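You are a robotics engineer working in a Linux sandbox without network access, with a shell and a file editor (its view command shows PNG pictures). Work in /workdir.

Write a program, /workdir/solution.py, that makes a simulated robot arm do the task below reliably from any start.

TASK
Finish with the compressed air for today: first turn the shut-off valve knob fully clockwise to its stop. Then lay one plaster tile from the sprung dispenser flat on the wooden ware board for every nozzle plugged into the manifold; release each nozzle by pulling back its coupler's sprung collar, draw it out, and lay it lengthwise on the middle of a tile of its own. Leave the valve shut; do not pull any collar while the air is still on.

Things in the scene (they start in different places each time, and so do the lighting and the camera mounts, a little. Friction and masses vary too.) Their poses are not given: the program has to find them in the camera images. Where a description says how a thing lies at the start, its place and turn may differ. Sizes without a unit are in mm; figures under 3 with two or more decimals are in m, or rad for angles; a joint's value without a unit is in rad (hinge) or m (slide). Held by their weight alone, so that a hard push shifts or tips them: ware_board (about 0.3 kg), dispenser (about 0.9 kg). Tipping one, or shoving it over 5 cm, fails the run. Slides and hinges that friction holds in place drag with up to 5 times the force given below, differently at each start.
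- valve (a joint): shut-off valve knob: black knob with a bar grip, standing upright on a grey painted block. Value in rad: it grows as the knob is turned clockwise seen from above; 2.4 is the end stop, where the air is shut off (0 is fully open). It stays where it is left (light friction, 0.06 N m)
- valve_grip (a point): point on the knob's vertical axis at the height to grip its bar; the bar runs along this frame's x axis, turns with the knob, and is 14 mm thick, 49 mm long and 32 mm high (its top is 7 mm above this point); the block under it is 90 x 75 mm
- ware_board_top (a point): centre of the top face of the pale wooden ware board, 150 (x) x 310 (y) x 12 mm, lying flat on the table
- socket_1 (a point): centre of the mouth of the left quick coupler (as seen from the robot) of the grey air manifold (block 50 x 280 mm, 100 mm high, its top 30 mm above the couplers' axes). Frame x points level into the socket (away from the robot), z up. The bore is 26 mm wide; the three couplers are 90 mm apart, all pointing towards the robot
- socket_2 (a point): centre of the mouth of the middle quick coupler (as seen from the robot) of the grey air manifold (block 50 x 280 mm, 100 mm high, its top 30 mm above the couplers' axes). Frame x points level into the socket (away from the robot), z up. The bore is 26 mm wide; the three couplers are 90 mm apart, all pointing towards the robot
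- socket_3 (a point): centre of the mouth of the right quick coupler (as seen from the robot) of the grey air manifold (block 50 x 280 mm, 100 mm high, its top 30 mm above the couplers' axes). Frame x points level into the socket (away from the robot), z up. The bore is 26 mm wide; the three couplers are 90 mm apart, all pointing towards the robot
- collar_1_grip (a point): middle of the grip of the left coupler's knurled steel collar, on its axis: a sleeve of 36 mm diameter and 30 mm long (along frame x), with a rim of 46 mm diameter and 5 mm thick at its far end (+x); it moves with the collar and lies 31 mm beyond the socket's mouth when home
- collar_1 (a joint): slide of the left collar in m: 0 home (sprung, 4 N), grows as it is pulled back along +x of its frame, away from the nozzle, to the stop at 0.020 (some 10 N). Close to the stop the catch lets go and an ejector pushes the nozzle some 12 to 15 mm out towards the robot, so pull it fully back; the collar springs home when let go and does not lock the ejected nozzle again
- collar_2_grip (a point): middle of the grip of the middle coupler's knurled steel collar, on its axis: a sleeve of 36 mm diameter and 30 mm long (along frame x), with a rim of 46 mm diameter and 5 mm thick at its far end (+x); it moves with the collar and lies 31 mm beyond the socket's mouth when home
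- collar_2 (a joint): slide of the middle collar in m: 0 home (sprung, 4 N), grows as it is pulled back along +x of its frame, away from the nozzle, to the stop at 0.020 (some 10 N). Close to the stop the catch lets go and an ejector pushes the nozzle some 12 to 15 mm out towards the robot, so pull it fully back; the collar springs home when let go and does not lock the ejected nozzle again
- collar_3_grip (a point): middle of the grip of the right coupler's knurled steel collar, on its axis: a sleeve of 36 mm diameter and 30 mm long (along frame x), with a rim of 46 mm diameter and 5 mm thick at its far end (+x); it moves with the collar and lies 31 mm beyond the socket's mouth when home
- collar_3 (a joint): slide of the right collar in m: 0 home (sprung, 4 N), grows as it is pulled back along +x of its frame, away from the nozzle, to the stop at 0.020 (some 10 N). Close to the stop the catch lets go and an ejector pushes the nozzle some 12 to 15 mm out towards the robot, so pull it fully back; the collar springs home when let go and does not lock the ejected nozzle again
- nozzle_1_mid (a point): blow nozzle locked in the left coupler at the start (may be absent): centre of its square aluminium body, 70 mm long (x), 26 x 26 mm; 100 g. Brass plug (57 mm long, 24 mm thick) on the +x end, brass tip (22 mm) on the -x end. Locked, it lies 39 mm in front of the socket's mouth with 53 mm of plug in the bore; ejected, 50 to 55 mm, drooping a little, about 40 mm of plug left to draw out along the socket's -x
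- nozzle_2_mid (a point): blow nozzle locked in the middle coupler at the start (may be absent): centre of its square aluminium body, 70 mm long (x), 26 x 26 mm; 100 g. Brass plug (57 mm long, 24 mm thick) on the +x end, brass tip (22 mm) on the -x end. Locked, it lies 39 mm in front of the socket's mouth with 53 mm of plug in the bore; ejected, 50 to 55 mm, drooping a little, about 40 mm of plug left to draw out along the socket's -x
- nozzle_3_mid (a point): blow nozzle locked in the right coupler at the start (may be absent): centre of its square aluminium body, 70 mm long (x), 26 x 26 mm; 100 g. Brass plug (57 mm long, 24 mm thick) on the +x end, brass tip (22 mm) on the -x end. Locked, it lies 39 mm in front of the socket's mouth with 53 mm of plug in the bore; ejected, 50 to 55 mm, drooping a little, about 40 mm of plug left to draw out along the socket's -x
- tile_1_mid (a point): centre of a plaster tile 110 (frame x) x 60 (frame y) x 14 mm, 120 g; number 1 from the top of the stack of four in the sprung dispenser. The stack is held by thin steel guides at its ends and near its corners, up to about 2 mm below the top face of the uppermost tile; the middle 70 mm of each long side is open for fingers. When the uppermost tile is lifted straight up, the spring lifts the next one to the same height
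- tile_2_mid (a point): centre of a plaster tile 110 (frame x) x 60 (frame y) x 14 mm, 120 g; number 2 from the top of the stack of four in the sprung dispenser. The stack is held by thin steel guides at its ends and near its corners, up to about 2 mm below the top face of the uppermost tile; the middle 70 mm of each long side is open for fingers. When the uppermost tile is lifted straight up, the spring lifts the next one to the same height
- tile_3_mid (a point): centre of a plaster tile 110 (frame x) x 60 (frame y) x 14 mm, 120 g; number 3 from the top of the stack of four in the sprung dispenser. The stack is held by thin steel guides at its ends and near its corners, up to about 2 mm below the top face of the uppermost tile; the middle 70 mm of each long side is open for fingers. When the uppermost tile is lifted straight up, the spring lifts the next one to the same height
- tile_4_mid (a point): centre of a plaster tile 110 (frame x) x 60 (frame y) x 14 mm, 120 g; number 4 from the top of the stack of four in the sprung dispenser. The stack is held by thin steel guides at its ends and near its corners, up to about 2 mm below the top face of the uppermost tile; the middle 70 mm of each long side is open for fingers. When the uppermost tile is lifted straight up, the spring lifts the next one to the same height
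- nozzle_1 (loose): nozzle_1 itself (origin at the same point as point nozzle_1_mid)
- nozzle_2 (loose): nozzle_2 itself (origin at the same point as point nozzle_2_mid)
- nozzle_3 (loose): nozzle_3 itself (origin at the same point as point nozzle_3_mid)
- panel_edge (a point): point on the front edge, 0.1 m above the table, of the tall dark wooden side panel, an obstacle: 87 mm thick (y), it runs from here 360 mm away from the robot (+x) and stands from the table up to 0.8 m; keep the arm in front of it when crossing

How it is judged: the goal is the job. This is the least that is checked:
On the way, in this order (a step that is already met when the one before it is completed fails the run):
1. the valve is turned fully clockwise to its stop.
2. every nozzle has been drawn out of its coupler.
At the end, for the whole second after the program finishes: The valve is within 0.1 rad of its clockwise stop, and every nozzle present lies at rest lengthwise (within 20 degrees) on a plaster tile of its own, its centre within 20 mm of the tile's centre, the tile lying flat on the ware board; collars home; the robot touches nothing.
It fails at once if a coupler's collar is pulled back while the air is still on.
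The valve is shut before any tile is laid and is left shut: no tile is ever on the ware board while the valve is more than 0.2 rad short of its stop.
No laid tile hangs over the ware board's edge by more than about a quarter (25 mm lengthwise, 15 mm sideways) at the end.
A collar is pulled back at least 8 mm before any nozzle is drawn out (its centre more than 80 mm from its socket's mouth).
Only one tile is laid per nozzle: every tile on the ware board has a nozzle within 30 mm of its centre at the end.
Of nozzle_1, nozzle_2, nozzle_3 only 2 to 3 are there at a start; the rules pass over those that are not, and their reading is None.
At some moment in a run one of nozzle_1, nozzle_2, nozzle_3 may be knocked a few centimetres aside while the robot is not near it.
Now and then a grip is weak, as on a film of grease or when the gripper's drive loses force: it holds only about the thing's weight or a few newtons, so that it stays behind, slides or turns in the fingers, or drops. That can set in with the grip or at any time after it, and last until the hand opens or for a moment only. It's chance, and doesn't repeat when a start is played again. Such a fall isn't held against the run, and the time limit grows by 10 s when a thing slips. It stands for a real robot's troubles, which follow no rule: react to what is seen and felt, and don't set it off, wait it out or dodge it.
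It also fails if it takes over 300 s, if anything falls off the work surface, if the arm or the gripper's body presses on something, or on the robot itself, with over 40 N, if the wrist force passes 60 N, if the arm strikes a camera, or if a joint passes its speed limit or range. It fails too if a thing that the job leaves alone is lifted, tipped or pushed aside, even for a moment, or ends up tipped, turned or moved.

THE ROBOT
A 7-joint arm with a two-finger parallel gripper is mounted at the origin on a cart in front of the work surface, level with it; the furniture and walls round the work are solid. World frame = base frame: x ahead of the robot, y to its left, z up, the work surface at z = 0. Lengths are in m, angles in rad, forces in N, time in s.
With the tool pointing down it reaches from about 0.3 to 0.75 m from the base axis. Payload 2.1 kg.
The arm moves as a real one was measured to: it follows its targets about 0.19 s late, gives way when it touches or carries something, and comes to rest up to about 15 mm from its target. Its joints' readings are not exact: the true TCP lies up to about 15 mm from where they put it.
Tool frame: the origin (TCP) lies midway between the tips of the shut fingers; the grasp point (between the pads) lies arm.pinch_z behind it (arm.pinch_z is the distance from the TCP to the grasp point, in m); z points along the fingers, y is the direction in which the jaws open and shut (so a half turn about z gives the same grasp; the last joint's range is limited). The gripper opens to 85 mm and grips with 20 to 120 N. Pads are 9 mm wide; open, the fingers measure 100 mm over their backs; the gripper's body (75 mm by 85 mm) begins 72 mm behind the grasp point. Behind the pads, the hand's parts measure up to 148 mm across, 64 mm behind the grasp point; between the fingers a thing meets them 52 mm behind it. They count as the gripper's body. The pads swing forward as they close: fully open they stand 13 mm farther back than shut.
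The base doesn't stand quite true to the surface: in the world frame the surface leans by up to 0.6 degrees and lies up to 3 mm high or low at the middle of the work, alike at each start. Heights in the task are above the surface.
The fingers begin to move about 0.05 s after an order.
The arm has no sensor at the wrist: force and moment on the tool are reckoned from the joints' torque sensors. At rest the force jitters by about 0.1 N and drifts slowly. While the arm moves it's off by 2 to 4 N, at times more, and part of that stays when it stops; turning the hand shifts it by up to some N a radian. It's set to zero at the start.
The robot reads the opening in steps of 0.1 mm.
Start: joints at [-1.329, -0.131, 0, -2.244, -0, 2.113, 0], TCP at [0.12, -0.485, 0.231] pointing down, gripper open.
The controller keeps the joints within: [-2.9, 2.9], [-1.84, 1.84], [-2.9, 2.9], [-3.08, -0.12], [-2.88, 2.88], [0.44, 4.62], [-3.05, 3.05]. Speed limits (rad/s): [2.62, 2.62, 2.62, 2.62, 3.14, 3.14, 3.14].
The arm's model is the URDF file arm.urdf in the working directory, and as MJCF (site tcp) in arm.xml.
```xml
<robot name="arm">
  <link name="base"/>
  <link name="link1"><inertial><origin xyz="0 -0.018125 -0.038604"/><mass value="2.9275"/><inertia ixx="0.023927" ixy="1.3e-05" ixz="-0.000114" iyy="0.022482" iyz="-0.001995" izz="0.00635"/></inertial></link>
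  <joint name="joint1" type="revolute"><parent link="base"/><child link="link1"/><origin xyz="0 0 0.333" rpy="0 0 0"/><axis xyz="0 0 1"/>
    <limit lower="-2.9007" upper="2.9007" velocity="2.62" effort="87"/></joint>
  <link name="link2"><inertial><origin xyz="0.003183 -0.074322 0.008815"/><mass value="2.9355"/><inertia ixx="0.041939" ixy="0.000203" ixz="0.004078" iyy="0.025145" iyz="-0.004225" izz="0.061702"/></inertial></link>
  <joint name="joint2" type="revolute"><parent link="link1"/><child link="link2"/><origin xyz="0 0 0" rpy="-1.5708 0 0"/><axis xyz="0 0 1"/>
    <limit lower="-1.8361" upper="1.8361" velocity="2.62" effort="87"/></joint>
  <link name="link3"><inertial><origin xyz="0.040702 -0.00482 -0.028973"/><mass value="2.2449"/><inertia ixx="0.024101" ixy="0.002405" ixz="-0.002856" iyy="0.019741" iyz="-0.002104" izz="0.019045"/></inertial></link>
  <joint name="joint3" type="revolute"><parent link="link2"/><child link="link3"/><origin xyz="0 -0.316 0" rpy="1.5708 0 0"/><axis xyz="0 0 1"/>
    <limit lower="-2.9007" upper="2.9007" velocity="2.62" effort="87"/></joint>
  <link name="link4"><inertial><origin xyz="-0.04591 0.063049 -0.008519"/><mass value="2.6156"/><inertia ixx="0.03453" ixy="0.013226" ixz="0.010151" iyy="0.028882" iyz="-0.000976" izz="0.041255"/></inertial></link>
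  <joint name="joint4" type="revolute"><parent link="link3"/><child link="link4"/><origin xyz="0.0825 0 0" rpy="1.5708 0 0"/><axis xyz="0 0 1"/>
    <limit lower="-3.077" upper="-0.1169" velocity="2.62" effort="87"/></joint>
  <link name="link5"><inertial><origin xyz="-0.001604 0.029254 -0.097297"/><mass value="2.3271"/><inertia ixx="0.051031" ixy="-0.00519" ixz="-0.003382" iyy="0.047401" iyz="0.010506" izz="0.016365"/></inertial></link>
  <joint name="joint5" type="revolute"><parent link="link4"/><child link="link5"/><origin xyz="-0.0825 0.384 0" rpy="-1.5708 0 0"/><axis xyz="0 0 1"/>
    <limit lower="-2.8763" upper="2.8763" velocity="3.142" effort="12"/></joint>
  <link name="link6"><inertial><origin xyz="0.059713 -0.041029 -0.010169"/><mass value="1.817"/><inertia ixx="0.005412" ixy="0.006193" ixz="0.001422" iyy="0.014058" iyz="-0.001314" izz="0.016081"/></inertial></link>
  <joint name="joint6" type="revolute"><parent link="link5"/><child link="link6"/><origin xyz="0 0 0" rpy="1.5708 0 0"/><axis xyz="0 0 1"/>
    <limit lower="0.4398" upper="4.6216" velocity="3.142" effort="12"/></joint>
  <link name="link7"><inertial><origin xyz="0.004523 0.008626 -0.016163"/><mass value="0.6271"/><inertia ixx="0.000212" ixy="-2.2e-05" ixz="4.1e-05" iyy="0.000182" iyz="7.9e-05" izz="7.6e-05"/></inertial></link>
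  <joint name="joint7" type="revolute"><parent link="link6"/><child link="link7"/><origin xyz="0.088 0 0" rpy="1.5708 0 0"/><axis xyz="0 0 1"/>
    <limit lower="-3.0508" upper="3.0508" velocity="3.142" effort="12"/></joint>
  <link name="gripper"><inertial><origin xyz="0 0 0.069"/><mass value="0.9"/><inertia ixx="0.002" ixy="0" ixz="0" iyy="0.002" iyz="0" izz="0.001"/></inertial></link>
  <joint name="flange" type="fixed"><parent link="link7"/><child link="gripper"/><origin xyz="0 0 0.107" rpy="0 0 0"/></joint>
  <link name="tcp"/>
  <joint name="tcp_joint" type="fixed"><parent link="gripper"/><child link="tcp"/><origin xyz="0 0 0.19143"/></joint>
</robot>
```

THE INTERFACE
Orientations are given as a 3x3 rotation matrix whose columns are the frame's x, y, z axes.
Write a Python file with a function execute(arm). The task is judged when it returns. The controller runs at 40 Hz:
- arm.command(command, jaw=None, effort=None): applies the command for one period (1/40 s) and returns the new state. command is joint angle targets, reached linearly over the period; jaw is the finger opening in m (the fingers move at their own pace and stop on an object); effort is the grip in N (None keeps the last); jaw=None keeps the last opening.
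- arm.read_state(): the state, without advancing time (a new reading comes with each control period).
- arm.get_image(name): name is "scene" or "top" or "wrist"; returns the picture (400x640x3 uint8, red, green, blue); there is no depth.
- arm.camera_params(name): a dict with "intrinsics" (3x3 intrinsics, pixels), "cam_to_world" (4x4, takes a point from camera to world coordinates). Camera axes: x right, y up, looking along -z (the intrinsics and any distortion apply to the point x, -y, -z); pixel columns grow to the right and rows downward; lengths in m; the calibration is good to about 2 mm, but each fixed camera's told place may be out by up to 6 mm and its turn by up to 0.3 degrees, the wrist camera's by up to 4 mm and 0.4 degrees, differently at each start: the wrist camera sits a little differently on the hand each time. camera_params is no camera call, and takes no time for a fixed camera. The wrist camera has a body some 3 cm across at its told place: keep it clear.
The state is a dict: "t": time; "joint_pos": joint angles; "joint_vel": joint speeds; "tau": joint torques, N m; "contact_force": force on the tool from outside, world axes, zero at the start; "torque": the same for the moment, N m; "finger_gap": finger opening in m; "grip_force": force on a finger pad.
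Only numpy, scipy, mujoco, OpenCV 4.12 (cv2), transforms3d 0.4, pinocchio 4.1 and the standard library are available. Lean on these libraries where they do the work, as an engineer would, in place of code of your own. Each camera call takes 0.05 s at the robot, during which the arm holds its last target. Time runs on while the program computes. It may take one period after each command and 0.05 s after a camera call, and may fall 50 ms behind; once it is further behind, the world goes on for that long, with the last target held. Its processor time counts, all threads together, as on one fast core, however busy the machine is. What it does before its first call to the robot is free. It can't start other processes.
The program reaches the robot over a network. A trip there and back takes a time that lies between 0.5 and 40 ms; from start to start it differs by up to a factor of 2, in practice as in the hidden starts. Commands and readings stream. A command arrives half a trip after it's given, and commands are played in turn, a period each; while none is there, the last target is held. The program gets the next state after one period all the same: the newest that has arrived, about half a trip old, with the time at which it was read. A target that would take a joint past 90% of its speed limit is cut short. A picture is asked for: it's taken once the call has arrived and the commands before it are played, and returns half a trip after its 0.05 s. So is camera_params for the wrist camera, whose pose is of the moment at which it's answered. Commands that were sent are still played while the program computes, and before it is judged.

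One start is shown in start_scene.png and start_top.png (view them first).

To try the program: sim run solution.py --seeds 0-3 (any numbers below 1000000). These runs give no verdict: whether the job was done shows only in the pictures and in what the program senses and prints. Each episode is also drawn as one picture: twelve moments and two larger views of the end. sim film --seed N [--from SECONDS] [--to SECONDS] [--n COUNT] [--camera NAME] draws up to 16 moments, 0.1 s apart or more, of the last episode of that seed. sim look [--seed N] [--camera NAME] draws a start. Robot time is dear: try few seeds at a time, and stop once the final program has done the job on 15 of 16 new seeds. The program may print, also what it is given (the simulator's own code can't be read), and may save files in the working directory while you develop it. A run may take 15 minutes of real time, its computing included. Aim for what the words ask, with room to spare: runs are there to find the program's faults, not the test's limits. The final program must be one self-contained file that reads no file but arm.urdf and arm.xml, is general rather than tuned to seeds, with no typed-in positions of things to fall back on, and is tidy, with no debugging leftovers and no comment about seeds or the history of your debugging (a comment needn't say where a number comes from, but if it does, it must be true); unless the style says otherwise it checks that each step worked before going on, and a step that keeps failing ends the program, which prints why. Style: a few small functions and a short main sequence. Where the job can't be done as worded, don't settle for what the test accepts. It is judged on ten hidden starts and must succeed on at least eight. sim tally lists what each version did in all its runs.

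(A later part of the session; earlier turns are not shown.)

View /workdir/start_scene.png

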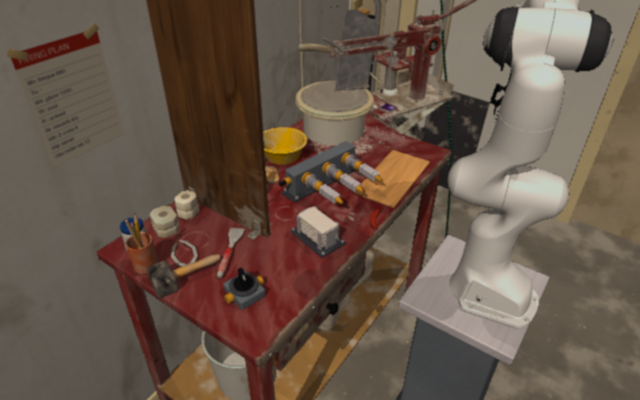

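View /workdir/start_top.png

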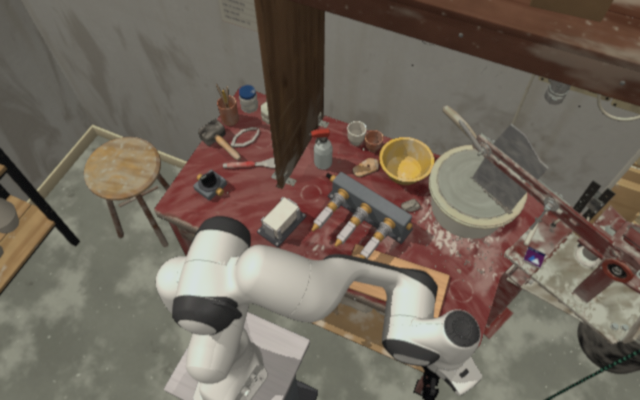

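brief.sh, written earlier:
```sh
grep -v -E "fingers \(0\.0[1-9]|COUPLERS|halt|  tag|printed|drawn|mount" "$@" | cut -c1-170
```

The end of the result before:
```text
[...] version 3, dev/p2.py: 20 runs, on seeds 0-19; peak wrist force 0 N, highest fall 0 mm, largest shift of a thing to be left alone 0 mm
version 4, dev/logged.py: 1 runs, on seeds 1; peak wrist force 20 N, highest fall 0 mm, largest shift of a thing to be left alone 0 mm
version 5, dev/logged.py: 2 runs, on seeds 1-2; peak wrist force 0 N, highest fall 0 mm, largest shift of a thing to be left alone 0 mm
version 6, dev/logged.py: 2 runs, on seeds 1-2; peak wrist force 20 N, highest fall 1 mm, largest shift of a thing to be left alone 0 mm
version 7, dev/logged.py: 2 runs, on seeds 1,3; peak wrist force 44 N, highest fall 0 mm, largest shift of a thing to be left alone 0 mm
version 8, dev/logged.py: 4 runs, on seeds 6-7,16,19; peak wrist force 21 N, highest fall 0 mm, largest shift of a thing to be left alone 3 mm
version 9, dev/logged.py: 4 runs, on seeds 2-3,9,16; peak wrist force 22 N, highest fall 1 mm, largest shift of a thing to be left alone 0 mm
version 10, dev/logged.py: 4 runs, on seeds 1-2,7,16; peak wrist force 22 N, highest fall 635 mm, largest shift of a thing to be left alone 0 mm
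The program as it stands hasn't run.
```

```bash
cd /workdir && sed -n 276,404p solution.py
```

```bash
cd /workdir && cat dev/last.txt | dev/brief.sh | head -330
```

View /workdir/pics/film_42_1.png

```text
        self.jaw, self.effort = 0.085, 40
        self.held = None  # the width of the load, while there is one
        self.parted = None  # where a load last left the fingers
        self.panel = self.cruise = None
        self.intrinsics, self.mount = self.calibrate_wrist_camera()

    def joints(self):
        return self.state["joint_pos"] + self.READING_ERROR

    def tool_frame(self, joints):
        self.data.qpos[:] = joints
        mujoco.mj_kinematics(self.model, self.data)
        mujoco.mj_comPos(self.model, self.data)
        return np.r_[np.c_[self.data.site_xmat[0].reshape(3, 3), self.data.site_xpos[0]], [[0, 0, 0, 1]]]

    def jacobian(self, point):
        jac = np.zeros((6, 7))
        mujoco.mj_jac(self.model, self.data, jac[:3], jac[3:], point, self.model.body("gripper").id)
        return jac

    def pose(self):
        tool = self.tool_frame(self.joints())
        return np.r_[tool[:3, 3], np.arctan2(tool[1, 0], tool[0, 0])]

    def lean(self, pose):
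        """The tilt from pointing down (a rotation vector) that keeps the wrist off the panel and within reach."""
        xy = pose[:2]
        away = xy - [max(xy[0], self.panel[0]), self.panel[1]]
        shift = away * max(self.HAND_ROOM / np.linalg.norm(away) - 1, 0) - xy * max(1 - REACH / np.linalg.norm(xy), 0)
        return np.array([-shift[1], shift[0], 0]) / 0.19

    def step(self):
        """One control period towards self.goal, pressing with self.push; the elbow is kept upright."""
        tool = self.tool_frame(self.target)
        tip, flange = self.jacobian(tool[:3, 3]), self.jacobian(self.data.body("gripper").xpos)
        axes = Rotation.from_rotvec(self.lean(self.goal)).as_matrix() @ spin(self.goal[3]) @ np.diag([1, -1, -1])
        turn = Rotation.from_matrix(axes @ tool[:3, :3].T).as_rotvec()
        error = np.r_[self.goal[:3] - tool[:3, 3], turn, -self.target[2]]
        self.target = self.target + np.linalg.solve(np.vstack([tip, np.eye(7)[2]]), error)
        stiffness = self.JOINT_STIFFNESS + flange.T @ self.FLANGE_STIFFNESS @ flange
        if abs(self.target - self.recent[0]).max() < 0.01:
            self.trim += 0.05 * stiffness @ (self.recent[0] - self.joints())
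            self.trim = np.clip(self.trim, -self.FRICTION, self.FRICTION)
        else:
            self.trim *= 0.95
        self.recent.append(self.target)
        heading = np.clip((self.target - self.joints() - 0.07 * self.state["joint_vel"]) / 0.002, -1, 1)
        torque = self.FRICTION * heading + tip[:3].T @ (self.SAG + self.push) + self.trim
        command = self.target + np.linalg.solve(stiffness, torque) - self.READING_ERROR
        self.state = self.arm.command(command, self.jaw, self.effort)

    def move(self, goal, speed=0.2, push=(0, 0, 0), limit=20):
        """A smooth straight move, given up if the load is lost or the force changes by more than limit."""
        start, push_before, force_before = self.goal, self.push, self.state["contact_force"]
        seconds = 0.5 + max(np.linalg.norm((goal - start)[:3]) / speed, abs(goal[3] - start[3]) / 1.2)
        for u in np.r_[np.linspace(0, 1, round(40 * seconds))[1:], np.ones(8)]:
            u = u ** 3 * (10 - 15 * u + 6 * u * u)
            self.goal, self.push = start + u * (goal - start), push_before + u * (push - push_before)
            self.step()
            if self.held and self.state["finger_gap"] < self.held - 0.01:
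                self.halt()
                raise Mishap("the load slipped out of the fingers")
            if np.linalg.norm(self.state["contact_force"] - force_before) > limit:
                self.halt()
                raise Contact("the hand met something")

    def halt(self):
        """Stop pressing and come to rest where the hand is."""
        start, push = self.goal, self.push
        for u in np.linspace(0.1, 1, 10):
            here = self.pose()
            here[3] = start[3] + wrap(here[3] - start[3], 2 * np.pi)
            self.goal, self.push = start + u * (here - start), (1 - u) * push
            self.step()

    def settle(self, tolerance):
        for _ in range(40):
            still = abs(self.state["joint_vel"]).max() < 0.008
            if still and np.linalg.norm((self.pose() - self.goal)[:3]) < tolerance:
                return
            self.step()

    def travel(self, pose, rise=0.0):
        """Go to above the pose at cruising height plus rise, passing in front of the panel."""
        if self.goal[2] < self.cruise - 0.005:
            self.move(at_height(self.goal, self.cruise), 0.1)
        start, goal = self.goal, at_height(pose, self.cruise + rise)
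        line, front = np.linspace(start, goal, 50), self.panel[0] - self.HAND_ROOM - 0.01
        risky = (abs(line[:, 1] - self.panel[1]) < self.HAND_ROOM) & (line[:, 0] > front)
        if risky.any() and abs(goal[1] - start[1]) > self.HAND_ROOM:
            for corner in (start, goal):
                if corner[0] > front:
                    self.move(np.r_[front, corner[1:]], 0.25)
        self.move(goal, 0.25)

    def fingers(self, gap, effort=40):
        """Open or close the jaws and wait until they stop; returns the gap."""
        self.jaw, self.effort, self.held = gap, effort, None
        gaps = []
        while len(gaps) < 10 or (abs(gaps[-1] - gaps[-5]) > 0.0003 and len(gaps) < 80):
            self.step()
            gaps.append(self.state["finger_gap"])
        return gaps[-1]

    def grasp(self, pose, width, effort, spare=0.024):
        """Come down with the tool's centre point to the pose and close on a thing of that width."""
        self.jaw = min(width + spare, 0.085)
        self.move(at_height(pose, self.goal[2]))
        with suppress(Contact):
            self.move(pose, 0.08, limit=10)
        self.settle(0.001)
        if self.pose()[2] > pose[2] + 0.004:
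            raise Mishap("the fingers came down on something")
        gap = self.fingers(0.0, effort)
        self.goal = np.r_[self.pose()[:2], self.goal[2:]]
        if not width - 0.008 < gap < width + 0.011:
            raise Mishap(f"the fingers closed to {gap / MM:.0f} mm on a thing {width / MM:.0f} mm wide")
        if self.state["grip_force"] < effort / 3:
            raise Mishap("the grip is weak")
        self.held = width

    def set_down(self, pose):
        """Carry the load to the pose, lower it until it rests and let go."""
        self.travel(pose)
        with suppress(Contact):
            self.move(offset(pose, z=0.01), 0.1, limit=15)
            self.move(offset(pose, z=-0.006), 0.015, limit=5)
        self.let_go()
```

```text
seed 1: ran (132.17 s, 3.47 s of it while the program computed)
  peaks (forces smoothed over 0.04 s; joint_speed as a share of its limit): {'wrist_N': 20.09, 'joint_speed': 0.55}
    rough [0.5953 0.169 ] [ 0.44    0.32    0.074  -0.3696] [0.448  0.164  0.074  0.0924] [ 0.524 -0.052  0.07   0.   ] [ 0.44   -0.332   0.012   0.0924]
       3.1 v3 BOARD [ 0.4395 -0.3383  0.0168  0.1008] d [-0.5 -6.3  4.8  8.4] score 0.90 
       5.2 v4 front [ 0.4476 -0.1728  0.0701 -0.224 ] d [ -18.1  -30.3    0.3 -210.2] score 0.05 NONE
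       5.2 v4 front [ 0.487  -0.0522  0.0688 -0.0242] d [ 20.    0.3  -1.  -10.4] score 0.83 
       5.2 v4 front [ 0.4885  0.0371  0.0695 -0.0117] d [20.2 -0.4 -0.3  2.2] score 0.81 
    plugged [0.0, 0.09] slots [np.float64(-0.085), np.float64(0.115)]
       8.7 v5 VALVE [ 0.4368  0.3337  0.0746 -0.2863] d [-3.2 13.7  0.6 83.3] score 0.72 
       8.7 valve reading 2.1985148126071037 short -1.3983969713348419
      13.6   fingers (0.0, 100) 9.5 err [-0.2 -0.4  0.  -2.2] z 0.0546 F [-3.2  3.8  0.5]
      20.8 v6 VALVE [ 0.4366  0.3336  0.0748 -0.2802] d [-0.2 -0.1  0.2  6.1] score 0.70 
      20.8 valve reading 0.4581385260777053 short -0.003237896330949397
      22.7 v7 front [0.4432 0.1672 0.0752 0.1485] d [-4.8  3.2  1.2 56.1] score 0.71 
      25.3   fingers (0.0, 50) 56.9 err [ 0.1 -0.3 -0.3 -1.3] z 0.0609 F [1.3 4.5 1.1]
      25.3 WILL DROP 0.06 in 2.3
    lay tile: the load slipped out of the fingers
      29.5 STRAY SEARCH
      30.8 v8 PLASTER [ 0.4786 -0.0158  0.0956 -1.5899] d [   40.4   153.8    33.8 -1695.5] score 0.37 
      30.8 stray None
      33.3 v9 front [0.4433 0.1672 0.0755 0.1472] d [ 0.1 -0.   1.5 -1.3] score 0.71 
      35.9   fingers (0.0, 50) 56.9 err [-0.2  0.2 -0.3  1.8] z 0.0611 F [-0.   3.8  0.6]
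      45.2 v10 TILE [ 0.4387 -0.4246  0.0325  0.101 ] d [ 0.6 -0.7  1.7  0.2] score 0.96 
      48.4 v11 front [0.4432 0.1672 0.0751 0.1475] d [-0.   0.   1.1  0.2] score 0.71 
      50.9   fingers (0.0, 50) 56.9 err [-0.2 -0.1 -0.4  0.7] z 0.0608 F [0.9 3.4 1.6]
      59.8 v12 TILE [ 0.4182 -0.2256  0.0302  0.1008] d [ 0.3 -0.7 -0.6  0. ] score 0.96 
      61.5 v13 front [ 0.4864 -0.0519  0.0685 -0.0255] d [ 19.3   0.5  -0.8 -11.4] score 0.84 
      64.4   fingers (0.0, 60) 32.2 err [-0.3  0.7  0.  -0.4] z 0.0573 F [1.1 3.5 0.8]
      69.6 v14 front [ 0.4724 -0.052   0.0656 -0.0245] d [  5.3   0.2  -4.  -10. ] score 0.83 
      72.9   fingers (0.0, 60) 23.6 err [ 0.2  0.6 -0.1 -1.7] z 0.0575 F [1.1 3.5 0.8]
      72.9 WILL DROP 0.026 in 0.9
    move nozzle: the load slipped out of the fingers
      77.7 v15 front [ 0.4514 -0.0477  0.0281 -0.1008] d [-15.8   4.7 -41.5 -86.6] score 0.52 
      79.9 v16 TILE [ 0.439  -0.4234  0.0325  0.1007] d [ 0.3  1.2  0.  -0.3] score 0.91 
      79.9 v16 TILE [ 0.4192 -0.2264  0.0302  0.0982] d [ 1.  -0.8  0.  -2.6] score 0.92 
      79.9 v16 NOZZLE [ 0.4231 -0.4415  0.0455 -0.2881] d [ -15.9  -18.2    0.  -388.9] score 0.08 NONE
    check board: a nozzle is off its tile
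      79.9 STRAY SEARCH
      82.0 v17 NOZZLE [ 0.4519 -0.0503  0.0141 -0.0706] d [ 19.3  -0.1 -22.7 -54.5] score 0.67 
      83.9 v18 NOZZLE [ 0.4513 -0.0506  0.018  -0.0797] d [-0.6 -0.3  3.9 -9. ] score 0.71 
      83.9 stray [ 0.4513 -0.0506  0.018  -0.0797]
      87.1   fingers (0.0, 60) 26.3 err [0.3 1.2 0.4 2.2] z 0.0214 F [ 0.7  2.4 -0.8]
      97.2 v19 TILE [ 0.4388 -0.4236  0.0325  0.0984] d [-0.3 -0.2  0.  -2.3] score 0.83 
      97.2 v19 TILE [ 0.4194 -0.2265  0.0302  0.0969] d [ 0.2 -0.1  0.  -1.3] score 0.93 
      97.2 v19 NOZZLE [ 0.4432 -0.4225  0.0455  0.1473] d [ 4.5  1.1 -0.  48.9] score 0.65 
      99.7 v20 front [ 0.489   0.0381  0.069  -0.0241] d [21.3  0.1 -2.8 -9.8] score 0.77 
     102.5   fingers (0.0, 60) 32.1 err [-0.1  0.5  0.1 -0.3] z 0.0599 F [1.5 3.9 0. ]
     107.7 v21 front [ 0.4736  0.0383  0.0665 -0.0251] d [  6.   -0.7  -6.5 -10.6] score 0.77 
     111.0   fingers (0.0, 60) 23.2 err [ 0.1 -0.1 -0.1 -0.4] z 0.0610 F [1.5 3.7 0.8]
     111.0 WILL DROP 0.026 in 4.2
    move nozzle: the load slipped out of the fingers
     116.1 v22 front [ 0.4777  0.0381  0.0673 -0.0223] d [ 9.6 -0.2 -4.  -6.2] score 0.77 
     119.3   fingers (0.0, 60) 23.5 err [-0.1 -0.2 -0.1 -0.5] z 0.0598 F [ 0.1  3.5 -0.5]
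     121.7 v23 front [ 0.4196  0.0383  0.0674 -0.0245] d [-0.5 -0.6 -1.5 -8.4] score 0.75 
     130.7 v24 TILE [ 0.4388 -0.4234  0.0325  0.0985] d [0.1 0.1 0.  0. ] score 0.83 
     130.7 v24 TILE [ 0.4191 -0.2265  0.0302  0.0968] d [-0.4  0.  -0.  -0.1] score 0.84 
     130.7 v24 NOZZLE [ 0.4431 -0.4223  0.0455  0.1448] d [ 4.2  1.1 -0.  46.3] score 0.64 
     130.7 v24 NOZZLE [ 0.4221 -0.2278  0.0432  0.1003] d [ 3.1 -1.3 -0.   3.5] score 0.56 
     130.7 end
seed 2: ran (138.21 s, 3.81 s of it while the program computed)
  peaks (forces smoothed over 0.04 s; joint_speed as a share of its limit): {'wrist_N': 20.07, 'joint_speed': 0.56}
    rough [0.5992 0.1614] [0.44   0.428  0.074  0.0924] [0.44  0.248 0.074 0.   ] [ 0.54  -0.068  0.07   0.   ] [ 0.476  -0.372   0.012   0.0924]
       3.0 v3 BOARD [ 0.4751 -0.3696  0.0173  0.1146] d [-0.9  2.4  5.3 22.2] score 0.95 
       5.2 v4 front [ 0.5023 -0.1586  0.0699  0.02  ] d [20.   1.7 -0.6 -6.1] score 0.91 
       5.2 v4 front [ 0.465  -0.0504  0.0716  0.0678] d [-15.   20.    1.1  41.7] score 0.06 NONE
       5.2 v4 front [0.4976 0.0199 0.0713 0.0281] d [20.   0.2  0.8  2. ] score 0.88 
    plugged [-0.09, 0.09] slots [np.float64(-0.09), np.float64(0.11)]
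       9.2 v5 VALVE [ 0.4307  0.4487  0.0711 -0.0141] d [  -9.3   20.7   -2.9 -106.5] score 0.76 
       9.2 valve reading 2.451952454469785 short -1.4171740413202576
      14.4   fingers (0.0, 100) 9.8 err [-0.8 -1.3  0.1 -1.9] z 0.0512 F [-1.8 -1.4 -0.5]
      21.9 v6 VALVE [ 0.4313  0.4481  0.0696 -0.0138] d [ 0.6 -0.7 -1.5  0.3] score 0.78 
      21.9 valve reading 0.7249181931775445 short -0.0028989776139152212
      23.8 v7 front [ 0.4331  0.2564  0.0753 -0.0265] d [ -6.9   8.4   1.3 -26.5] score 0.77 
      26.5   fingers (0.0, 50) 56.9 err [ 0.1  0.2 -0.   2. ] z 0.0613 F [-0.1 -0.2 -0.2]
      26.5 WILL DROP 0.06 in 3.4
    lay tile: the load slipped out of the fingers
      31.9 STRAY SEARCH
      33.2 v8 PLASTER [ 0.4722 -0.2447  0.0333 -2.9543] d [    5.6   158.1   -29.  -3047.4] score 0.89 
      35.3 v9 PLASTER [ 0.4704 -0.2425  0.0318 -2.9562] d [-1.9  2.3 -1.5 -1.9] score 0.91 
      35.3 stray [ 0.4704 -0.2425  0.0318 -2.9562]
      38.4   fingers (0.0, 50) 56.6 err [ 0.8 -0.6  1.9  0.4] z 0.0197 F [-1.3  0.7 -1.2]
      46.6 v10 TILE [ 0.4766 -0.4599  0.033   0.1167] d [1.1 0.3 1.7 2.1] score 0.95 
      50.3 v11 front [ 0.4329  0.2565  0.0753 -0.0268] d [-0.2  0.1  1.3 -0.3] score 0.75 
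      53.0   fingers (0.0, 50) 56.9 err [-0.  -0.5 -0.5  1.1] z 0.0607 F [-0.8 -0.3 -0.4]
      53.0 WILL DROP 0.06 in 0.75
    lay tile: the load slipped out of the fingers
      55.7 STRAY SEARCH
      57.1 v12 PLASTER [0.2824 0.3222 0.0182 0.0013] d [-150.8   66.2  -44.1   27.1] score 0.39 
      59.2 v13 PLASTER [0.2631 0.3339 0.0399 0.0216] d [-19.2  11.7  21.7  20.4] score 0.04 NONE
      59.2 stray None
      60.7 v14 front [ 0.4331  0.2569  0.0752 -0.0269] d [ 0.2  0.5  1.2 -0. ] score 0.75 
      63.6   fingers (0.0, 50) 56.9 err [ 0.1 -0.8 -0.5 -0.5] z 0.0607 F [0.5 0.9 0.1]
      72.7 v15 TILE [ 0.4526 -0.2609  0.0319  0.1156] d [-0.   0.5  0.6  1. ] score 0.96 
      74.3 v16 front [ 0.5027 -0.1591  0.0722  0.0198] d [21.4 -1.2  2.2 18.6] score 0.92 
      77.2   fingers (0.0, 60) 32.4 err [-0.2 -0.2  0.   0.8] z 0.0580 F [ 0.2  0.5 -0.1]
      82.5 v17 front [ 0.4889 -0.1597  0.0692  0.0178] d [ 7.7 -2.  -0.5 17.7] score 0.92 
      85.8   fingers (0.0, 60) 23.6 err [-0.  -0.6 -0.1 -0.3] z 0.0580 F [-0.4  2.   0.2]
      85.8 WILL DROP 0.026 in 2.6
      88.1 v18 front [ 0.4326 -0.1576  0.0699 -0.027 ] d [ -0.6   0.7   2.9 -27.1] score 0.80 
    move nozzle: the load slipped out of the fingers
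      91.8 v19 front [ 0.4455 -0.1466  0.0151 -0.5676] d [ -37.9   13.2  -56.4 -584.3] score 0.91 
      93.8 v20 TILE [ 0.4759 -0.4581  0.033   0.1178] d [-0.7  1.8  0.   1.1] score 0.89 
      93.8 v20 TILE [ 0.4547 -0.2617  0.0319  0.1154] d [ 2.1 -0.8  0.  -0.2] score 0.90 
      93.8 v20 NOZZLE [ 0.489  -0.4642  0.046  -3.0069] d [   13.     -6.      0.  -3124.7] score 0.00 NONE
    check board: a nozzle is off its tile
      93.8 STRAY SEARCH
      95.7 v21 NOZZLE [ 0.4456 -0.1471  0.0182 -0.5628] d [  -0.1   12.   -19.1 -562.4] score 0.74 
      97.8 v22 NOZZLE [ 0.4455 -0.1474  0.0176 -0.5615] d [-0.1 -0.3 -0.6  1.3] score 0.74 
      97.8 stray [ 0.4455 -0.1474  0.0176 -0.5615]
     101.7   fingers (0.0, 60) 22.2 err [0.6 0.3 0.7 0.1] z 0.0213 F [ 0.5  0.9 -0.9]
     111.2 v23 TILE [ 0.4759 -0.4583  0.033   0.1185] d [-0.1 -0.2  0.   0.7] score 0.79 
     111.2 v23 TILE [ 0.4545 -0.2618  0.0319  0.1147] d [-0.1 -0.1  0.  -0.7] score 0.89 
     111.2 v23 NOZZLE [ 0.4762 -0.4574  0.046   0.1196] d [0.4 0.9 0.  1.1] score 0.68 
     113.7 v24 front [0.4966 0.0209 0.07   0.0205] d [20.4  0.5 -0.7 -8.4] score 0.91 
     116.6   fingers (0.0, 60) 32.2 err [-0.2 -0.8 -0.  -0.8] z 0.0587 F [-1.  -1.1 -1.9]
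     121.9 v25 front [0.4821 0.0205 0.0675 0.0196] d [ 5.3  1.1 -1.7 -8.2] score 0.90 
     125.2   fingers (0.0, 60) 23.6 err [ 0.2 -0.5 -0.1  0.9] z 0.0572 F [-0.3 -0.6 -0.3]
     127.4 v26 front [0.4283 0.0173 0.0681 0.0148] d [ -0.7  -0.3   1.9 -13. ] score 0.80 
     136.7 v27 TILE [ 0.4758 -0.4582  0.033   0.1173] d [-0.1  0.1  0.  -1.2] score 0.80 
     136.7 v27 TILE [ 0.4544 -0.2618  0.0319  0.1148] d [-0.2  0.1  0.   0.1] score 0.81 
     136.7 v27 NOZZLE [ 0.4763 -0.4572  0.046   0.1198] d [ 0.5  1.  -0.   2.5] score 0.68 
     136.7 v27 NOZZLE [ 0.4565 -0.2622  0.0449  0.1233] d [ 2.1 -0.5  0.   8.5] score 0.65 
     136.7 end
seed 7: ran (166.78 s, 10.71 s of it while the program computed)
  peaks (forces smoothed over 0.04 s; joint_speed as a share of its limit): {'wrist_N': 20.68, 'joint_speed': 0.59}
    rough [0.5943 0.1598] [0.524  0.26   0.074  0.6468] [ 0.472   0.12    0.074  -0.2772] [ 0.508 -0.132  0.07  -0.1  ] [ 0.444  -0.284   0.012   0.0924]
       3.2 v3 BOARD [ 0.4479 -0.284   0.0163  0.129 ] d [ 3.9 -0.   4.3 36.6] score 0.90 
       4.9 v4 front [ 0.4647 -0.2094  0.069  -0.1223] d [ 20.5  -1.8  -4.1 -14.5] score 0.90 
       4.9 v4 front [ 0.4441 -0.1457  0.0732 -0.2053] d [ -9.8 -27.6   0.1 -97.6] score 0.02 NONE
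       4.9 v4 front [ 0.4836 -0.0313  0.0693 -0.0985] d [20.  -2.7 -3.8  9.3] score 0.89 
    plugged [-0.09, 0.09] slots [np.float64(-0.115), np.float64(-0.04)]
       9.5 v5 VALVE [0.5241 0.2771 0.0748 0.528 ] d [   0.1   17.1    0.8 -118.8] score 0.60 
       9.5 valve reading 2.91704183404956 short -1.4941121021003188
      15.9   fingers (0.0, 100) 9.5 err [-0.  -0.3  0.  -1.3] z 0.0548 F [-2.2 -2.7 -0.3]
      23.7 v6 VALVE [0.5238 0.2766 0.0754 0.5316] d [-0.3 -0.4  0.7  3.7] score 0.56 
      23.7 valve reading 1.2710526731134157 short -0.0021825375709925154
      26.9 v7 front [ 0.4702  0.1259  0.0754 -0.281 ] d [-1.8  5.9  1.4 -3.8] score 0.69 
      29.6   fingers (0.0, 50) 56.9 err [-0.2  0.1 -0.4  1. ] z 0.0610 F [-0.8  0.9  0.3]
      39.7 v8 TILE [ 0.4538 -0.3996  0.0324  0.1271] d [ 1.  -0.2  2.1 -1.9] score 0.95 
      43.2 v9 front [ 0.4703  0.1259  0.0751 -0.2802] d [0.1 0.1 1.1 0.8] score 0.69 
      46.0   fingers (0.0, 50) 56.9 err [-0.2  0.3 -0.4  0.3] z 0.0607 F [-0.7  1.   0.1]
      46.0 WILL DROP 0.06 in 2.9
    lay tile: the load slipped out of the fingers
      50.8 STRAY SEARCH
      52.2 v10 PLASTER [ 0.4597 -0.0409  0.0825 -0.1738] d [  11.3  154.8   21.2 -153.7] score 0.56 
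      54.2 v11 PLASTER [ 0.4607 -0.012   0.0799 -0.1738] d [ 1.  28.9 -2.6 -0. ] score 0.45 
      54.2 stray [ 0.4607 -0.012   0.0799 -0.1738]
      57.3   fingers (0.0, 50) 23.3 err [ -0.6 -12.3   2.1 -17.2] z 0.0680 F [-6.5 -5.6  7.4]
    lay tile: the fingers closed to 23 mm on a thing 60 mm wide
      60.8 v12 front [ 0.4701  0.126   0.0753 -0.2806] d [-0.2  0.1  1.3 -0.4] score 0.64 
      63.5   fingers (0.0, 50) 56.9 err [-0.1 -0.3 -0.4  0.8] z 0.0609 F [-1.2 -0.5  1.6]
      73.2 v13 TILE [ 0.4439 -0.3253  0.0316  0.1274] d [ 0.7 -0.2  1.2 -1.6] score 0.96 
      74.7 v14 front [ 0.4653 -0.2096  0.0714 -0.1189] d [ 19.6  -2.2   2.1 -15.4] score 0.87 
      77.7   fingers (0.0, 60) 32.4 err [-0.4 -0.5 -0.1 -1.8] z 0.0572 F [-1.3  0.2 -1.2]
      82.9 v15 front [ 0.4507 -0.208   0.0679 -0.1241] d [  5.   -0.7  -1.2 -21.4] score 0.87 
      86.2   fingers (0.0, 60) 23.7 err [ 0.2  0.1 -0.2 -0.7] z 0.0569 F [-2.2  0.5 -0.6]
      86.2 WILL DROP 0.026 in 1.15
    move nozzle: the load slipped out of the fingers
      91.3 v16 front [ 0.4158 -0.2033  0.0203 -0.1123] d [-30.    4.2 -49.1  -9.1] score 0.85 
      93.0 v17 TILE [ 0.4538 -0.3998  0.0324  0.1289] d [ 0.  -0.3  0.   1.8] score 0.84 
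      93.0 v17 TILE [ 0.4442 -0.3247  0.0316  0.1286] d [0.4 0.5 0.  1.2] score 0.92 
      93.0 v17 NOZZLE [ 0.474  -0.3876  0.0454  1.2156] d [  20.2   12.2   -0.  1086.6] score 0.02 NONE
    check board: a nozzle is off its tile
      93.0 STRAY SEARCH
      94.5 v18 NOZZLE [ 0.4165 -0.203   0.0295 -0.1184] d [  8.   -0.3  -6.8 -15.2] score 0.66 
      96.5 v19 NOZZLE [ 0.4166 -0.2033  0.0277 -0.1188] d [ 0.  -0.3 -1.9 -0.4] score 0.69 
      96.5 stray [ 0.4166 -0.2033  0.0277 -0.1188]
      99.5   fingers (0.0, 60) 22.3 err [ 0.7 -0.3  0.8 -1. ] z 0.0331 F [-1.7  0.7 -0.6]
     109.1 v20 TILE [ 0.4538 -0.3999  0.0324  0.1291] d [-0.  -0.1  0.   0.2] score 0.75 
     109.1 v20 TILE [ 0.4442 -0.3247  0.0316  0.128 ] d [ 0.   0.   0.  -0.5] score 0.92 
     109.1 v20 NOZZLE [ 0.4535 -0.4018  0.0454  0.111 ] d [ -0.2  -2.    0.  -18.1] score 0.66 
     111.2 v21 front [ 0.4842 -0.03    0.0701 -0.1171] d [ 21.6  -1.6  -3.  -18. ] score 0.67 
     114.1   fingers (0.0, 60) 32.0 err [-0.2 -0.5 -0.  -1. ] z 0.0611 F [-1.8 -0.4  0.1]
     119.4 v22 front [ 0.4689 -0.0292  0.0668 -0.1134] d [  6.1  -0.8  -6.3 -14. ] score 0.70 
     122.6   fingers (0.0, 60) 23.3 err [ 0.3 -0.7  0.1 -0.1] z 0.0614 F [-1.1  1.  -0.3]
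     122.6 WILL DROP 0.026 in 5.0
     124.9 v23 front [ 0.4138 -0.0245  0.068  -0.1126] d [ -1.5  -0.3  -2.2 -13.2] score 0.63 
    move nozzle: the load slipped out of the fingers
     131.6 v24 front [ 0.4777 -0.0154  0.0711 -0.1765] d [ 14.4  13.6  -0.  -74.1] score 0.25 NONE
     133.7 v25 TILE [ 0.4539 -0.4     0.0324  0.1272] d [ 0.1 -0.1  0.  -1.9] score 0.57 
     133.7 v25 TILE [ 0.4444 -0.3251  0.0316  0.1307] d [ 0.1 -0.4  0.   2.6] score 0.69 
     133.7 v25 NOZZLE [ 0.4536 -0.402   0.0454  0.1201] d [-0.3 -2.  -0.  -7.1] score 0.68 
     133.7 v25 NOZZLE [ 0.4821 -0.3467  0.0446  0.7048] d [ 37.7 -21.6  -0.  574.1] score 0.66 
    check board: a nozzle is off its tile
     133.7 STRAY SEARCH
     135.0 v26 NOZZLE [ 0.5889 -0.261   0.021  -2.3862] d [  133.5    62.8   -15.3 -2513.6] score 0.63 
     136.6 v27 NOZZLE [ 0.5913 -0.2608  0.018  -2.3879] d [  146.9    64.3   -18.3 -2518.5] score 0.63 
     138.9 v28 NOZZLE [ 0.5904 -0.2856  0.0154 -2.4628] d [  136.3  -167.1   -20.9 -2360.4] score 0.65 
     138.9 stray None
    check board: the stray nozzle is not where it was expected
     142.1 v29 TILE [ 0.4537 -0.4     0.0324  0.1271] d [-0.1  0.   0.  -0.1] score 0.58 
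     142.1 v29 TILE [ 0.4443 -0.3251  0.0316  0.1296] d [-0.1 -0.   0.  -1.1] score 0.69 
     142.1 v29 NOZZLE [ 0.4537 -0.402   0.0454  0.1164] d [ -0.   -2.1   0.  -10.7] score 0.67 
     142.1 v29 NOZZLE [ 0.4688 -0.3274  0.0446  0.3455] d [ 24.5  -2.2  -0.  215.9] score 0.45 
    check board: a nozzle is off its tile
     142.1 STRAY SEARCH
     143.4 v30 NOZZLE [ 0.5888 -0.2611  0.0211 -2.387 ] d [  133.4    62.6   -15.2 -2514.4] score 0.63 
     144.9 v31 NOZZLE [ 0.5914 -0.261   0.0181 -2.3918] d [  147.1    64.1   -18.2 -2521.4] score 0.63 
     147.2 v32 NOZZLE [ 0.5885 -0.2818  0.0194 -2.4355] d [  134.4  -163.3   -16.9 -2333.1] score 0.64 
     147.2 stray None
    check board: the stray nozzle is not where it was expected
     150.4 v33 TILE [ 0.4538 -0.4     0.0324  0.1267] d [ 0.  -0.   0.  -0.4] score 0.58 
     150.4 v33 TILE [ 0.4443 -0.3251  0.0316  0.1302] d [-0.   0.   0.   0.6] score 0.69 
     150.4 v33 NOZZLE [ 0.4537 -0.402   0.0454  0.118 ] d [-0.1 -2.  -0.  -8.7] score 0.67 
     150.4 v33 NOZZLE [ 0.483  -0.3478  0.0446  0.7372] d [ 38.7 -22.7  -0.  607. ] score 0.71 
    check board: a nozzle is off its tile
     150.4 STRAY SEARCH
     151.7 v34 NOZZLE [ 0.5889 -0.261   0.0208 -2.3846] d [  133.4    62.8   -15.5 -2512.1] score 0.63 
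     153.2 v35 NOZZLE [ 0.5915 -0.2609  0.0178 -2.3895] d [  147.2    64.2   -18.5 -2519.7] score 0.63 
     155.5 v36 NOZZLE [ 0.5841 -0.2744  0.0308 -2.4251] d [  130.   -155.9    -5.5 -2322.7] score 0.62 
     155.5 stray None
    check board: the stray nozzle is not where it was expected
     158.6 v37 TILE [ 0.4538 -0.4     0.0324  0.1268] d [ 0. -0.  0.  0.] score 0.58 
     158.6 v37 TILE [ 0.4443 -0.3251  0.0316  0.1301] d [ 0. -0.  0. -0.] score 0.69 
     158.6 v37 NOZZLE [ 0.4538 -0.402   0.0454  0.1177] d [-0. -2.  0. -9.] score 0.67 
     158.6 v37 NOZZLE [ 0.4829 -0.348   0.0446  0.7377] d [ 38.6 -22.8  -0.  607.6] score 0.71 
    check board: a nozzle is off its tile
     158.6 STRAY SEARCH
     159.9 v38 NOZZLE [ 0.589  -0.261   0.0205 -2.3851] d [  133.6    62.8   -15.8 -2512.5] score 0.63 
     161.5 v39 NOZZLE [ 0.5915 -0.261   0.018  -2.3914] d [  147.2    64.1   -18.3 -2521.5] score 0.64 
     163.9 v40 NOZZLE [ 0.5913 -0.2873  0.0112 -2.44  ] d [  137.2  -168.8   -25.1 -2337.6] score 0.66 
     163.9 stray None
    check board: the stray nozzle is not where it was expected
    Stopped: 'check board' failed 4 times
     165.5 end
seed 16: ran (180.76 s, 10.28 s of it while the program computed)
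  peaks (forces smoothed over 0.04 s; joint_speed as a share of its limit): {'wrist_N': 21.87, 'joint_speed': 0.58}
    rough [0.605  0.1593] [0.412 0.328 0.074 0.   ] [0.452  0.204  0.074  0.5544] [ 0.484  0.     0.07  -0.3  ] [ 0.508 -0.4    0.012  0.   ]
       3.1 v3 BOARD [ 0.5147 -0.3923  0.0161  0.0428] d [ 6.7  7.7  4.1 42.8] score 0.94 
       5.5 v4 front [ 0.423  -0.0682  0.0695 -0.3189] d [ 19.3  -4.6  -1.1 -14.6] score 0.90 
       5.5 v4 front [ 0.4138 -0.0102  0.0707 -0.209 ] d [-16.9 -32.4   0.1  95.4] score 0.03 NONE
       5.5 v4 front [ 0.4769  0.1021  0.0682 -0.3005] d [19.3 -5.9 -2.4  3.8] score 0.87 
    plugged [-0.09, 0.09] slots [np.float64(-0.085), np.float64(0.115)]
       8.7 v5 VALVE [0.4041 0.3478 0.0718 0.0021] d [-7.9 19.8 -2.2  2.1] score 0.72 
       8.7 valve reading 2.8302224032290573 short -1.0550257447364375
      14.1   fingers (0.0, 100) 9.8 err [-0.4 -0.8 -0.2 -1.4] z 0.0516 F [-1.1  1.3 -0.6]
      22.5 v6 VALVE [0.4045 0.3471 0.0712 0.001 ] d [ 0.4 -0.7 -0.6 -1.1] score 0.77 
      22.5 valve reading 0.7502705611887036 short 0.007721742011986166
      24.3 v7 front [0.4446 0.2173 0.0743 0.5752] d [-7.4 13.3  0.3 20.8] score 0.62 
      26.9   fingers (0.0, 50) 57.0 err [-0.   0.3 -0.3  1.7] z 0.0599 F [2.  3.1 0.4]
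      26.9 WILL DROP 0.06 in 4.4
    lay tile: the load slipped out of the fingers
      33.3 STRAY SEARCH
      34.6 v8 PLASTER [ 0.4953 -0.4611  0.0315 -0.0933] d [ -13.2   16.6  -29.7 -135.5] score 0.60 
      36.1 v9 PLASTER [ 0.4951 -0.4616  0.032  -0.0926] d [-0.3 -0.5  0.6  0.7] score 0.62 
      36.1 stray [ 0.4951 -0.4616  0.032  -0.0926]
      39.2   fingers (0.0, 50) 56.9 err [ 0.8 -0.7  2.   0.7] z 0.0201 F [ 1.2  0.6 -1.3]
      46.7 v10 TILE [ 0.5094 -0.4779  0.0322  0.0376] d [ 1.  -0.2  2.1 -5.2] score 0.95 
      50.2 v11 front [0.4444 0.2176 0.074  0.5766] d [-0.2  0.2  0.   1.4] score 0.64 
      52.9   fingers (0.0, 50) 57.0 err [ 0.2 -0.3 -0.4  0.6] z 0.0597 F [1.1 2.  1. ]
      62.1 v12 TILE [ 0.4999 -0.278   0.0305  0.0431] d [ 0.1 -0.1  0.4  0.2] score 0.95 
      63.8 v13 front [ 0.4232 -0.0693  0.0695 -0.3111] d [18.6 -6.1  0.9 -3.3] score 0.88 
      66.7   fingers (0.0, 60) 32.4 err [-0.  -0.1  0.  -1. ] z 0.0567 F [ 1.8 -0.5 -1.5]
      66.7 WILL DROP 0.036 in 0.3
      72.0 v14 front [ 0.4096 -0.0651  0.0665 -0.3109] d [ 4.7 -1.8 -1.9 -5.1] score 0.89 
      75.4   fingers (0.0, 60) 23.6 err [ 0.4 -0.1  0.2  1.1] z 0.0565 F [1.2 0.1 0.7]
      77.5 v15 front [ 0.3581 -0.0488  0.068  -0.3331] d [ -1.4   0.1   2.6 -27.3] score 0.62 
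      87.8 v16 TILE [ 0.5098 -0.4768  0.0322  0.0393] d [0.4 1.1 0.  1.7] score 0.78 
      87.8 v16 TILE [ 0.5018 -0.2786  0.0305  0.0433] d [ 1.9 -0.6  0.   0.2] score 0.88 
      87.8 v16 NOZZLE [ 0.5107 -0.4776  0.0452  0.0279] d [  1.   -0.9  -0.  -11.4] score 0.64 
      92.8 v17 front [ 0.4764  0.1032  0.0691 -0.3057] d [19.4 -6.  -1.1 -3.7] score 0.88 
      96.7   fingers (0.0, 60) 32.4 err [ 0.2  0.6  0.5 -3.3] z 0.0587 F [ 3.3 -0.4 -2.7]
     101.9 v18 front [ 0.4627  0.1074  0.0672 -0.3068] d [ 5.7 -1.4 -2.5 -4.6] score 0.87 
     105.1   fingers (0.0, 60) 23.5 err [-0.   0.6 -0.1 -0.7] z 0.0578 F [0.8 0.3 0.2]
     105.1 WILL DROP 0.026 in 4.3
     107.3 v19 front [ 0.4105  0.1236  0.0669 -0.332 ] d [ -0.6  -0.1   0.  -29.9] score 0.77 
    move nozzle: the load slipped out of the fingers
     115.0 v20 front [ 0.4398  0.1416  0.0697 -0.301 ] d [-17.3  32.7   0.    1.5] score 0.09 NONE
     119.9 v21 TILE [ 0.5093 -0.4768  0.0322  0.0381] d [-0.4 -0.   0.  -1.2] score 0.78 
     119.9 v21 TILE [ 0.5017 -0.2786  0.0305  0.0436] d [-0.1  0.   0.   0.3] score 0.89 
     119.9 v21 NOZZLE [ 0.5105 -0.4778  0.0452  0.0255] d [  1.2  -1.   -0.  -12.6] score 0.65 
     119.9 v21 NOZZLE [ 0.4841 -0.2881  0.0435 -1.0684] d [  -17.6    -9.5     0.  -1112. ] score 0.03 NONE
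    check board: a nozzle is off its tile
     119.9 STRAY SEARCH
     122.0 v22 NOZZLE [ 0.4402 -0.0634 -0.044   1.7223] d [ -41.8  101.9  -80.1 1804.9] score 0.17 NONE
     124.0 v23 NOZZLE [ 0.4229 -0.071  -0.0114  1.5471] d [ -78.8  207.6  -47.5 1503.5] score 0.17 NONE
     126.6 v24 NOZZLE [0.4644 0.0134 0.0118 0.333 ] d [ 34.1  -9.5 -24.3 635.5] score 0.73 
     128.6 v25 NOZZLE [0.4627 0.0144 0.0146 0.3281] d [-1.7  0.9  2.9 -5. ] score 0.75 
     128.6 stray [0.4627 0.0144 0.0146 0.3281]
    check board: the fingers came down on something
     135.9 v26 TILE [ 0.5093 -0.4768  0.0322  0.0384] d [-0.  -0.   0.   0.2] score 0.78 
     135.9 v26 TILE [ 0.5018 -0.2786  0.0305  0.0441] d [ 0.1  0.  -0.   0.5] score 0.89 
     135.9 v26 NOZZLE [ 0.5106 -0.4777  0.0452  0.0286] d [ 1.3 -0.9 -0.  -9.8] score 0.65 
     135.9 v26 NOZZLE [ 0.4828 -0.2879  0.0435 -1.0138] d [  -18.9    -9.3     0.  -1058. ] score 0.03 NONE
    check board: a nozzle is off its tile
     135.9 STRAY SEARCH
     137.9 v27 NOZZLE [ 0.4414 -0.0734 -0.0184  1.7558] d [ -40.6   91.8  -54.5 1838.4] score 0.17 NONE
     139.9 v28 NOZZLE [ 0.4351 -0.1237  0.0587  1.6828] d [ -66.7  154.8   22.6 1638.7] score 0.12 NONE
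     142.7 v29 NOZZLE [0.4643 0.0136 0.012  0.3337] d [ 34.   -9.4 -24.1 636.1] score 0.74 
     144.7 v30 NOZZLE [0.4626 0.0144 0.0147 0.3282] d [-1.6  0.8  2.7 -5.5] score 0.75 
     144.7 stray [0.4626 0.0144 0.0147 0.3282]
    check board: the fingers came down on something
     151.2 v31 TILE [ 0.5094 -0.4768  0.0322  0.0386] d [0.  0.  0.  0.2] score 0.78 
     151.2 v31 TILE [ 0.5018 -0.2785  0.0305  0.0445] d [ 0.1  0.  -0.   0.4] score 0.89 
     151.2 v31 NOZZLE [ 0.5107 -0.4777  0.0452  0.028 ] d [  1.4  -0.9  -0.  -10.6] score 0.65 
     151.2 v31 NOZZLE [ 0.4851 -0.29    0.0435 -1.0604] d [  -16.8   -11.4     0.  -1104.9] score 0.04 NONE
    check board: a nozzle is off its tile
     151.2 STRAY SEARCH
     153.3 v32 NOZZLE [ 0.44   -0.0654 -0.0391  1.7232] d [ -42.1   99.9  -75.2 1805.8] score 0.17 NONE
     155.3 v33 NOZZLE [ 0.4384 -0.0789  0.0007  1.7253] d [ -63.4  199.6  -35.4 1680.8] score 0.16 NONE
     158.0 v34 NOZZLE [0.4642 0.0136 0.0121 0.3334] d [ 33.9  -9.3 -24.1 635.8] score 0.73 
     160.1 v35 NOZZLE [0.4627 0.0144 0.0145 0.3279] d [-1.5  0.7  2.5 -5.5] score 0.76 
     160.1 stray [0.4627 0.0144 0.0145 0.3279]
    check board: the fingers came down on something
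     166.6 v36 TILE [ 0.5093 -0.4768  0.0322  0.0382] d [-0.  -0.   0.  -0.4] score 0.78 
     166.6 v36 TILE [ 0.5018 -0.2785  0.0305  0.0449] d [-0.   0.  -0.   0.4] score 0.89 
     166.6 v36 NOZZLE [ 0.5108 -0.4776  0.0452  0.0298] d [ 1.4 -0.8 -0.  -8.4] score 0.64 
     166.6 v36 NOZZLE [ 0.486  -0.2874  0.0435 -1.1415] d [  -15.8    -8.9     0.  -1186.4] score 0.03 NONE
    check board: a nozzle is off its tile
     166.6 STRAY SEARCH
     168.7 v37 NOZZLE [ 0.4414 -0.074  -0.0166  1.7587] d [ -40.6   91.2  -52.7 1841.4] score 0.17 NONE
     170.7 v38 NOZZLE [ 0.4388 -0.0759 -0.0033  1.7298] d [ -63.   202.6  -39.4 1684.9] score 0.16 NONE
     173.3 v39 NOZZLE [0.4643 0.0136 0.0117 0.3355] d [ 34.   -9.3 -24.4 637.9] score 0.73 
     175.4 v40 NOZZLE [0.4626 0.0143 0.0147 0.3286] d [-1.7  0.8  3.  -6.9] score 0.76 
     175.4 stray [0.4626 0.0143 0.0147 0.3286]
    check board: the fingers came down on something
    Stopped: 'check board' failed 4 times
     179.4 end
4 run
```

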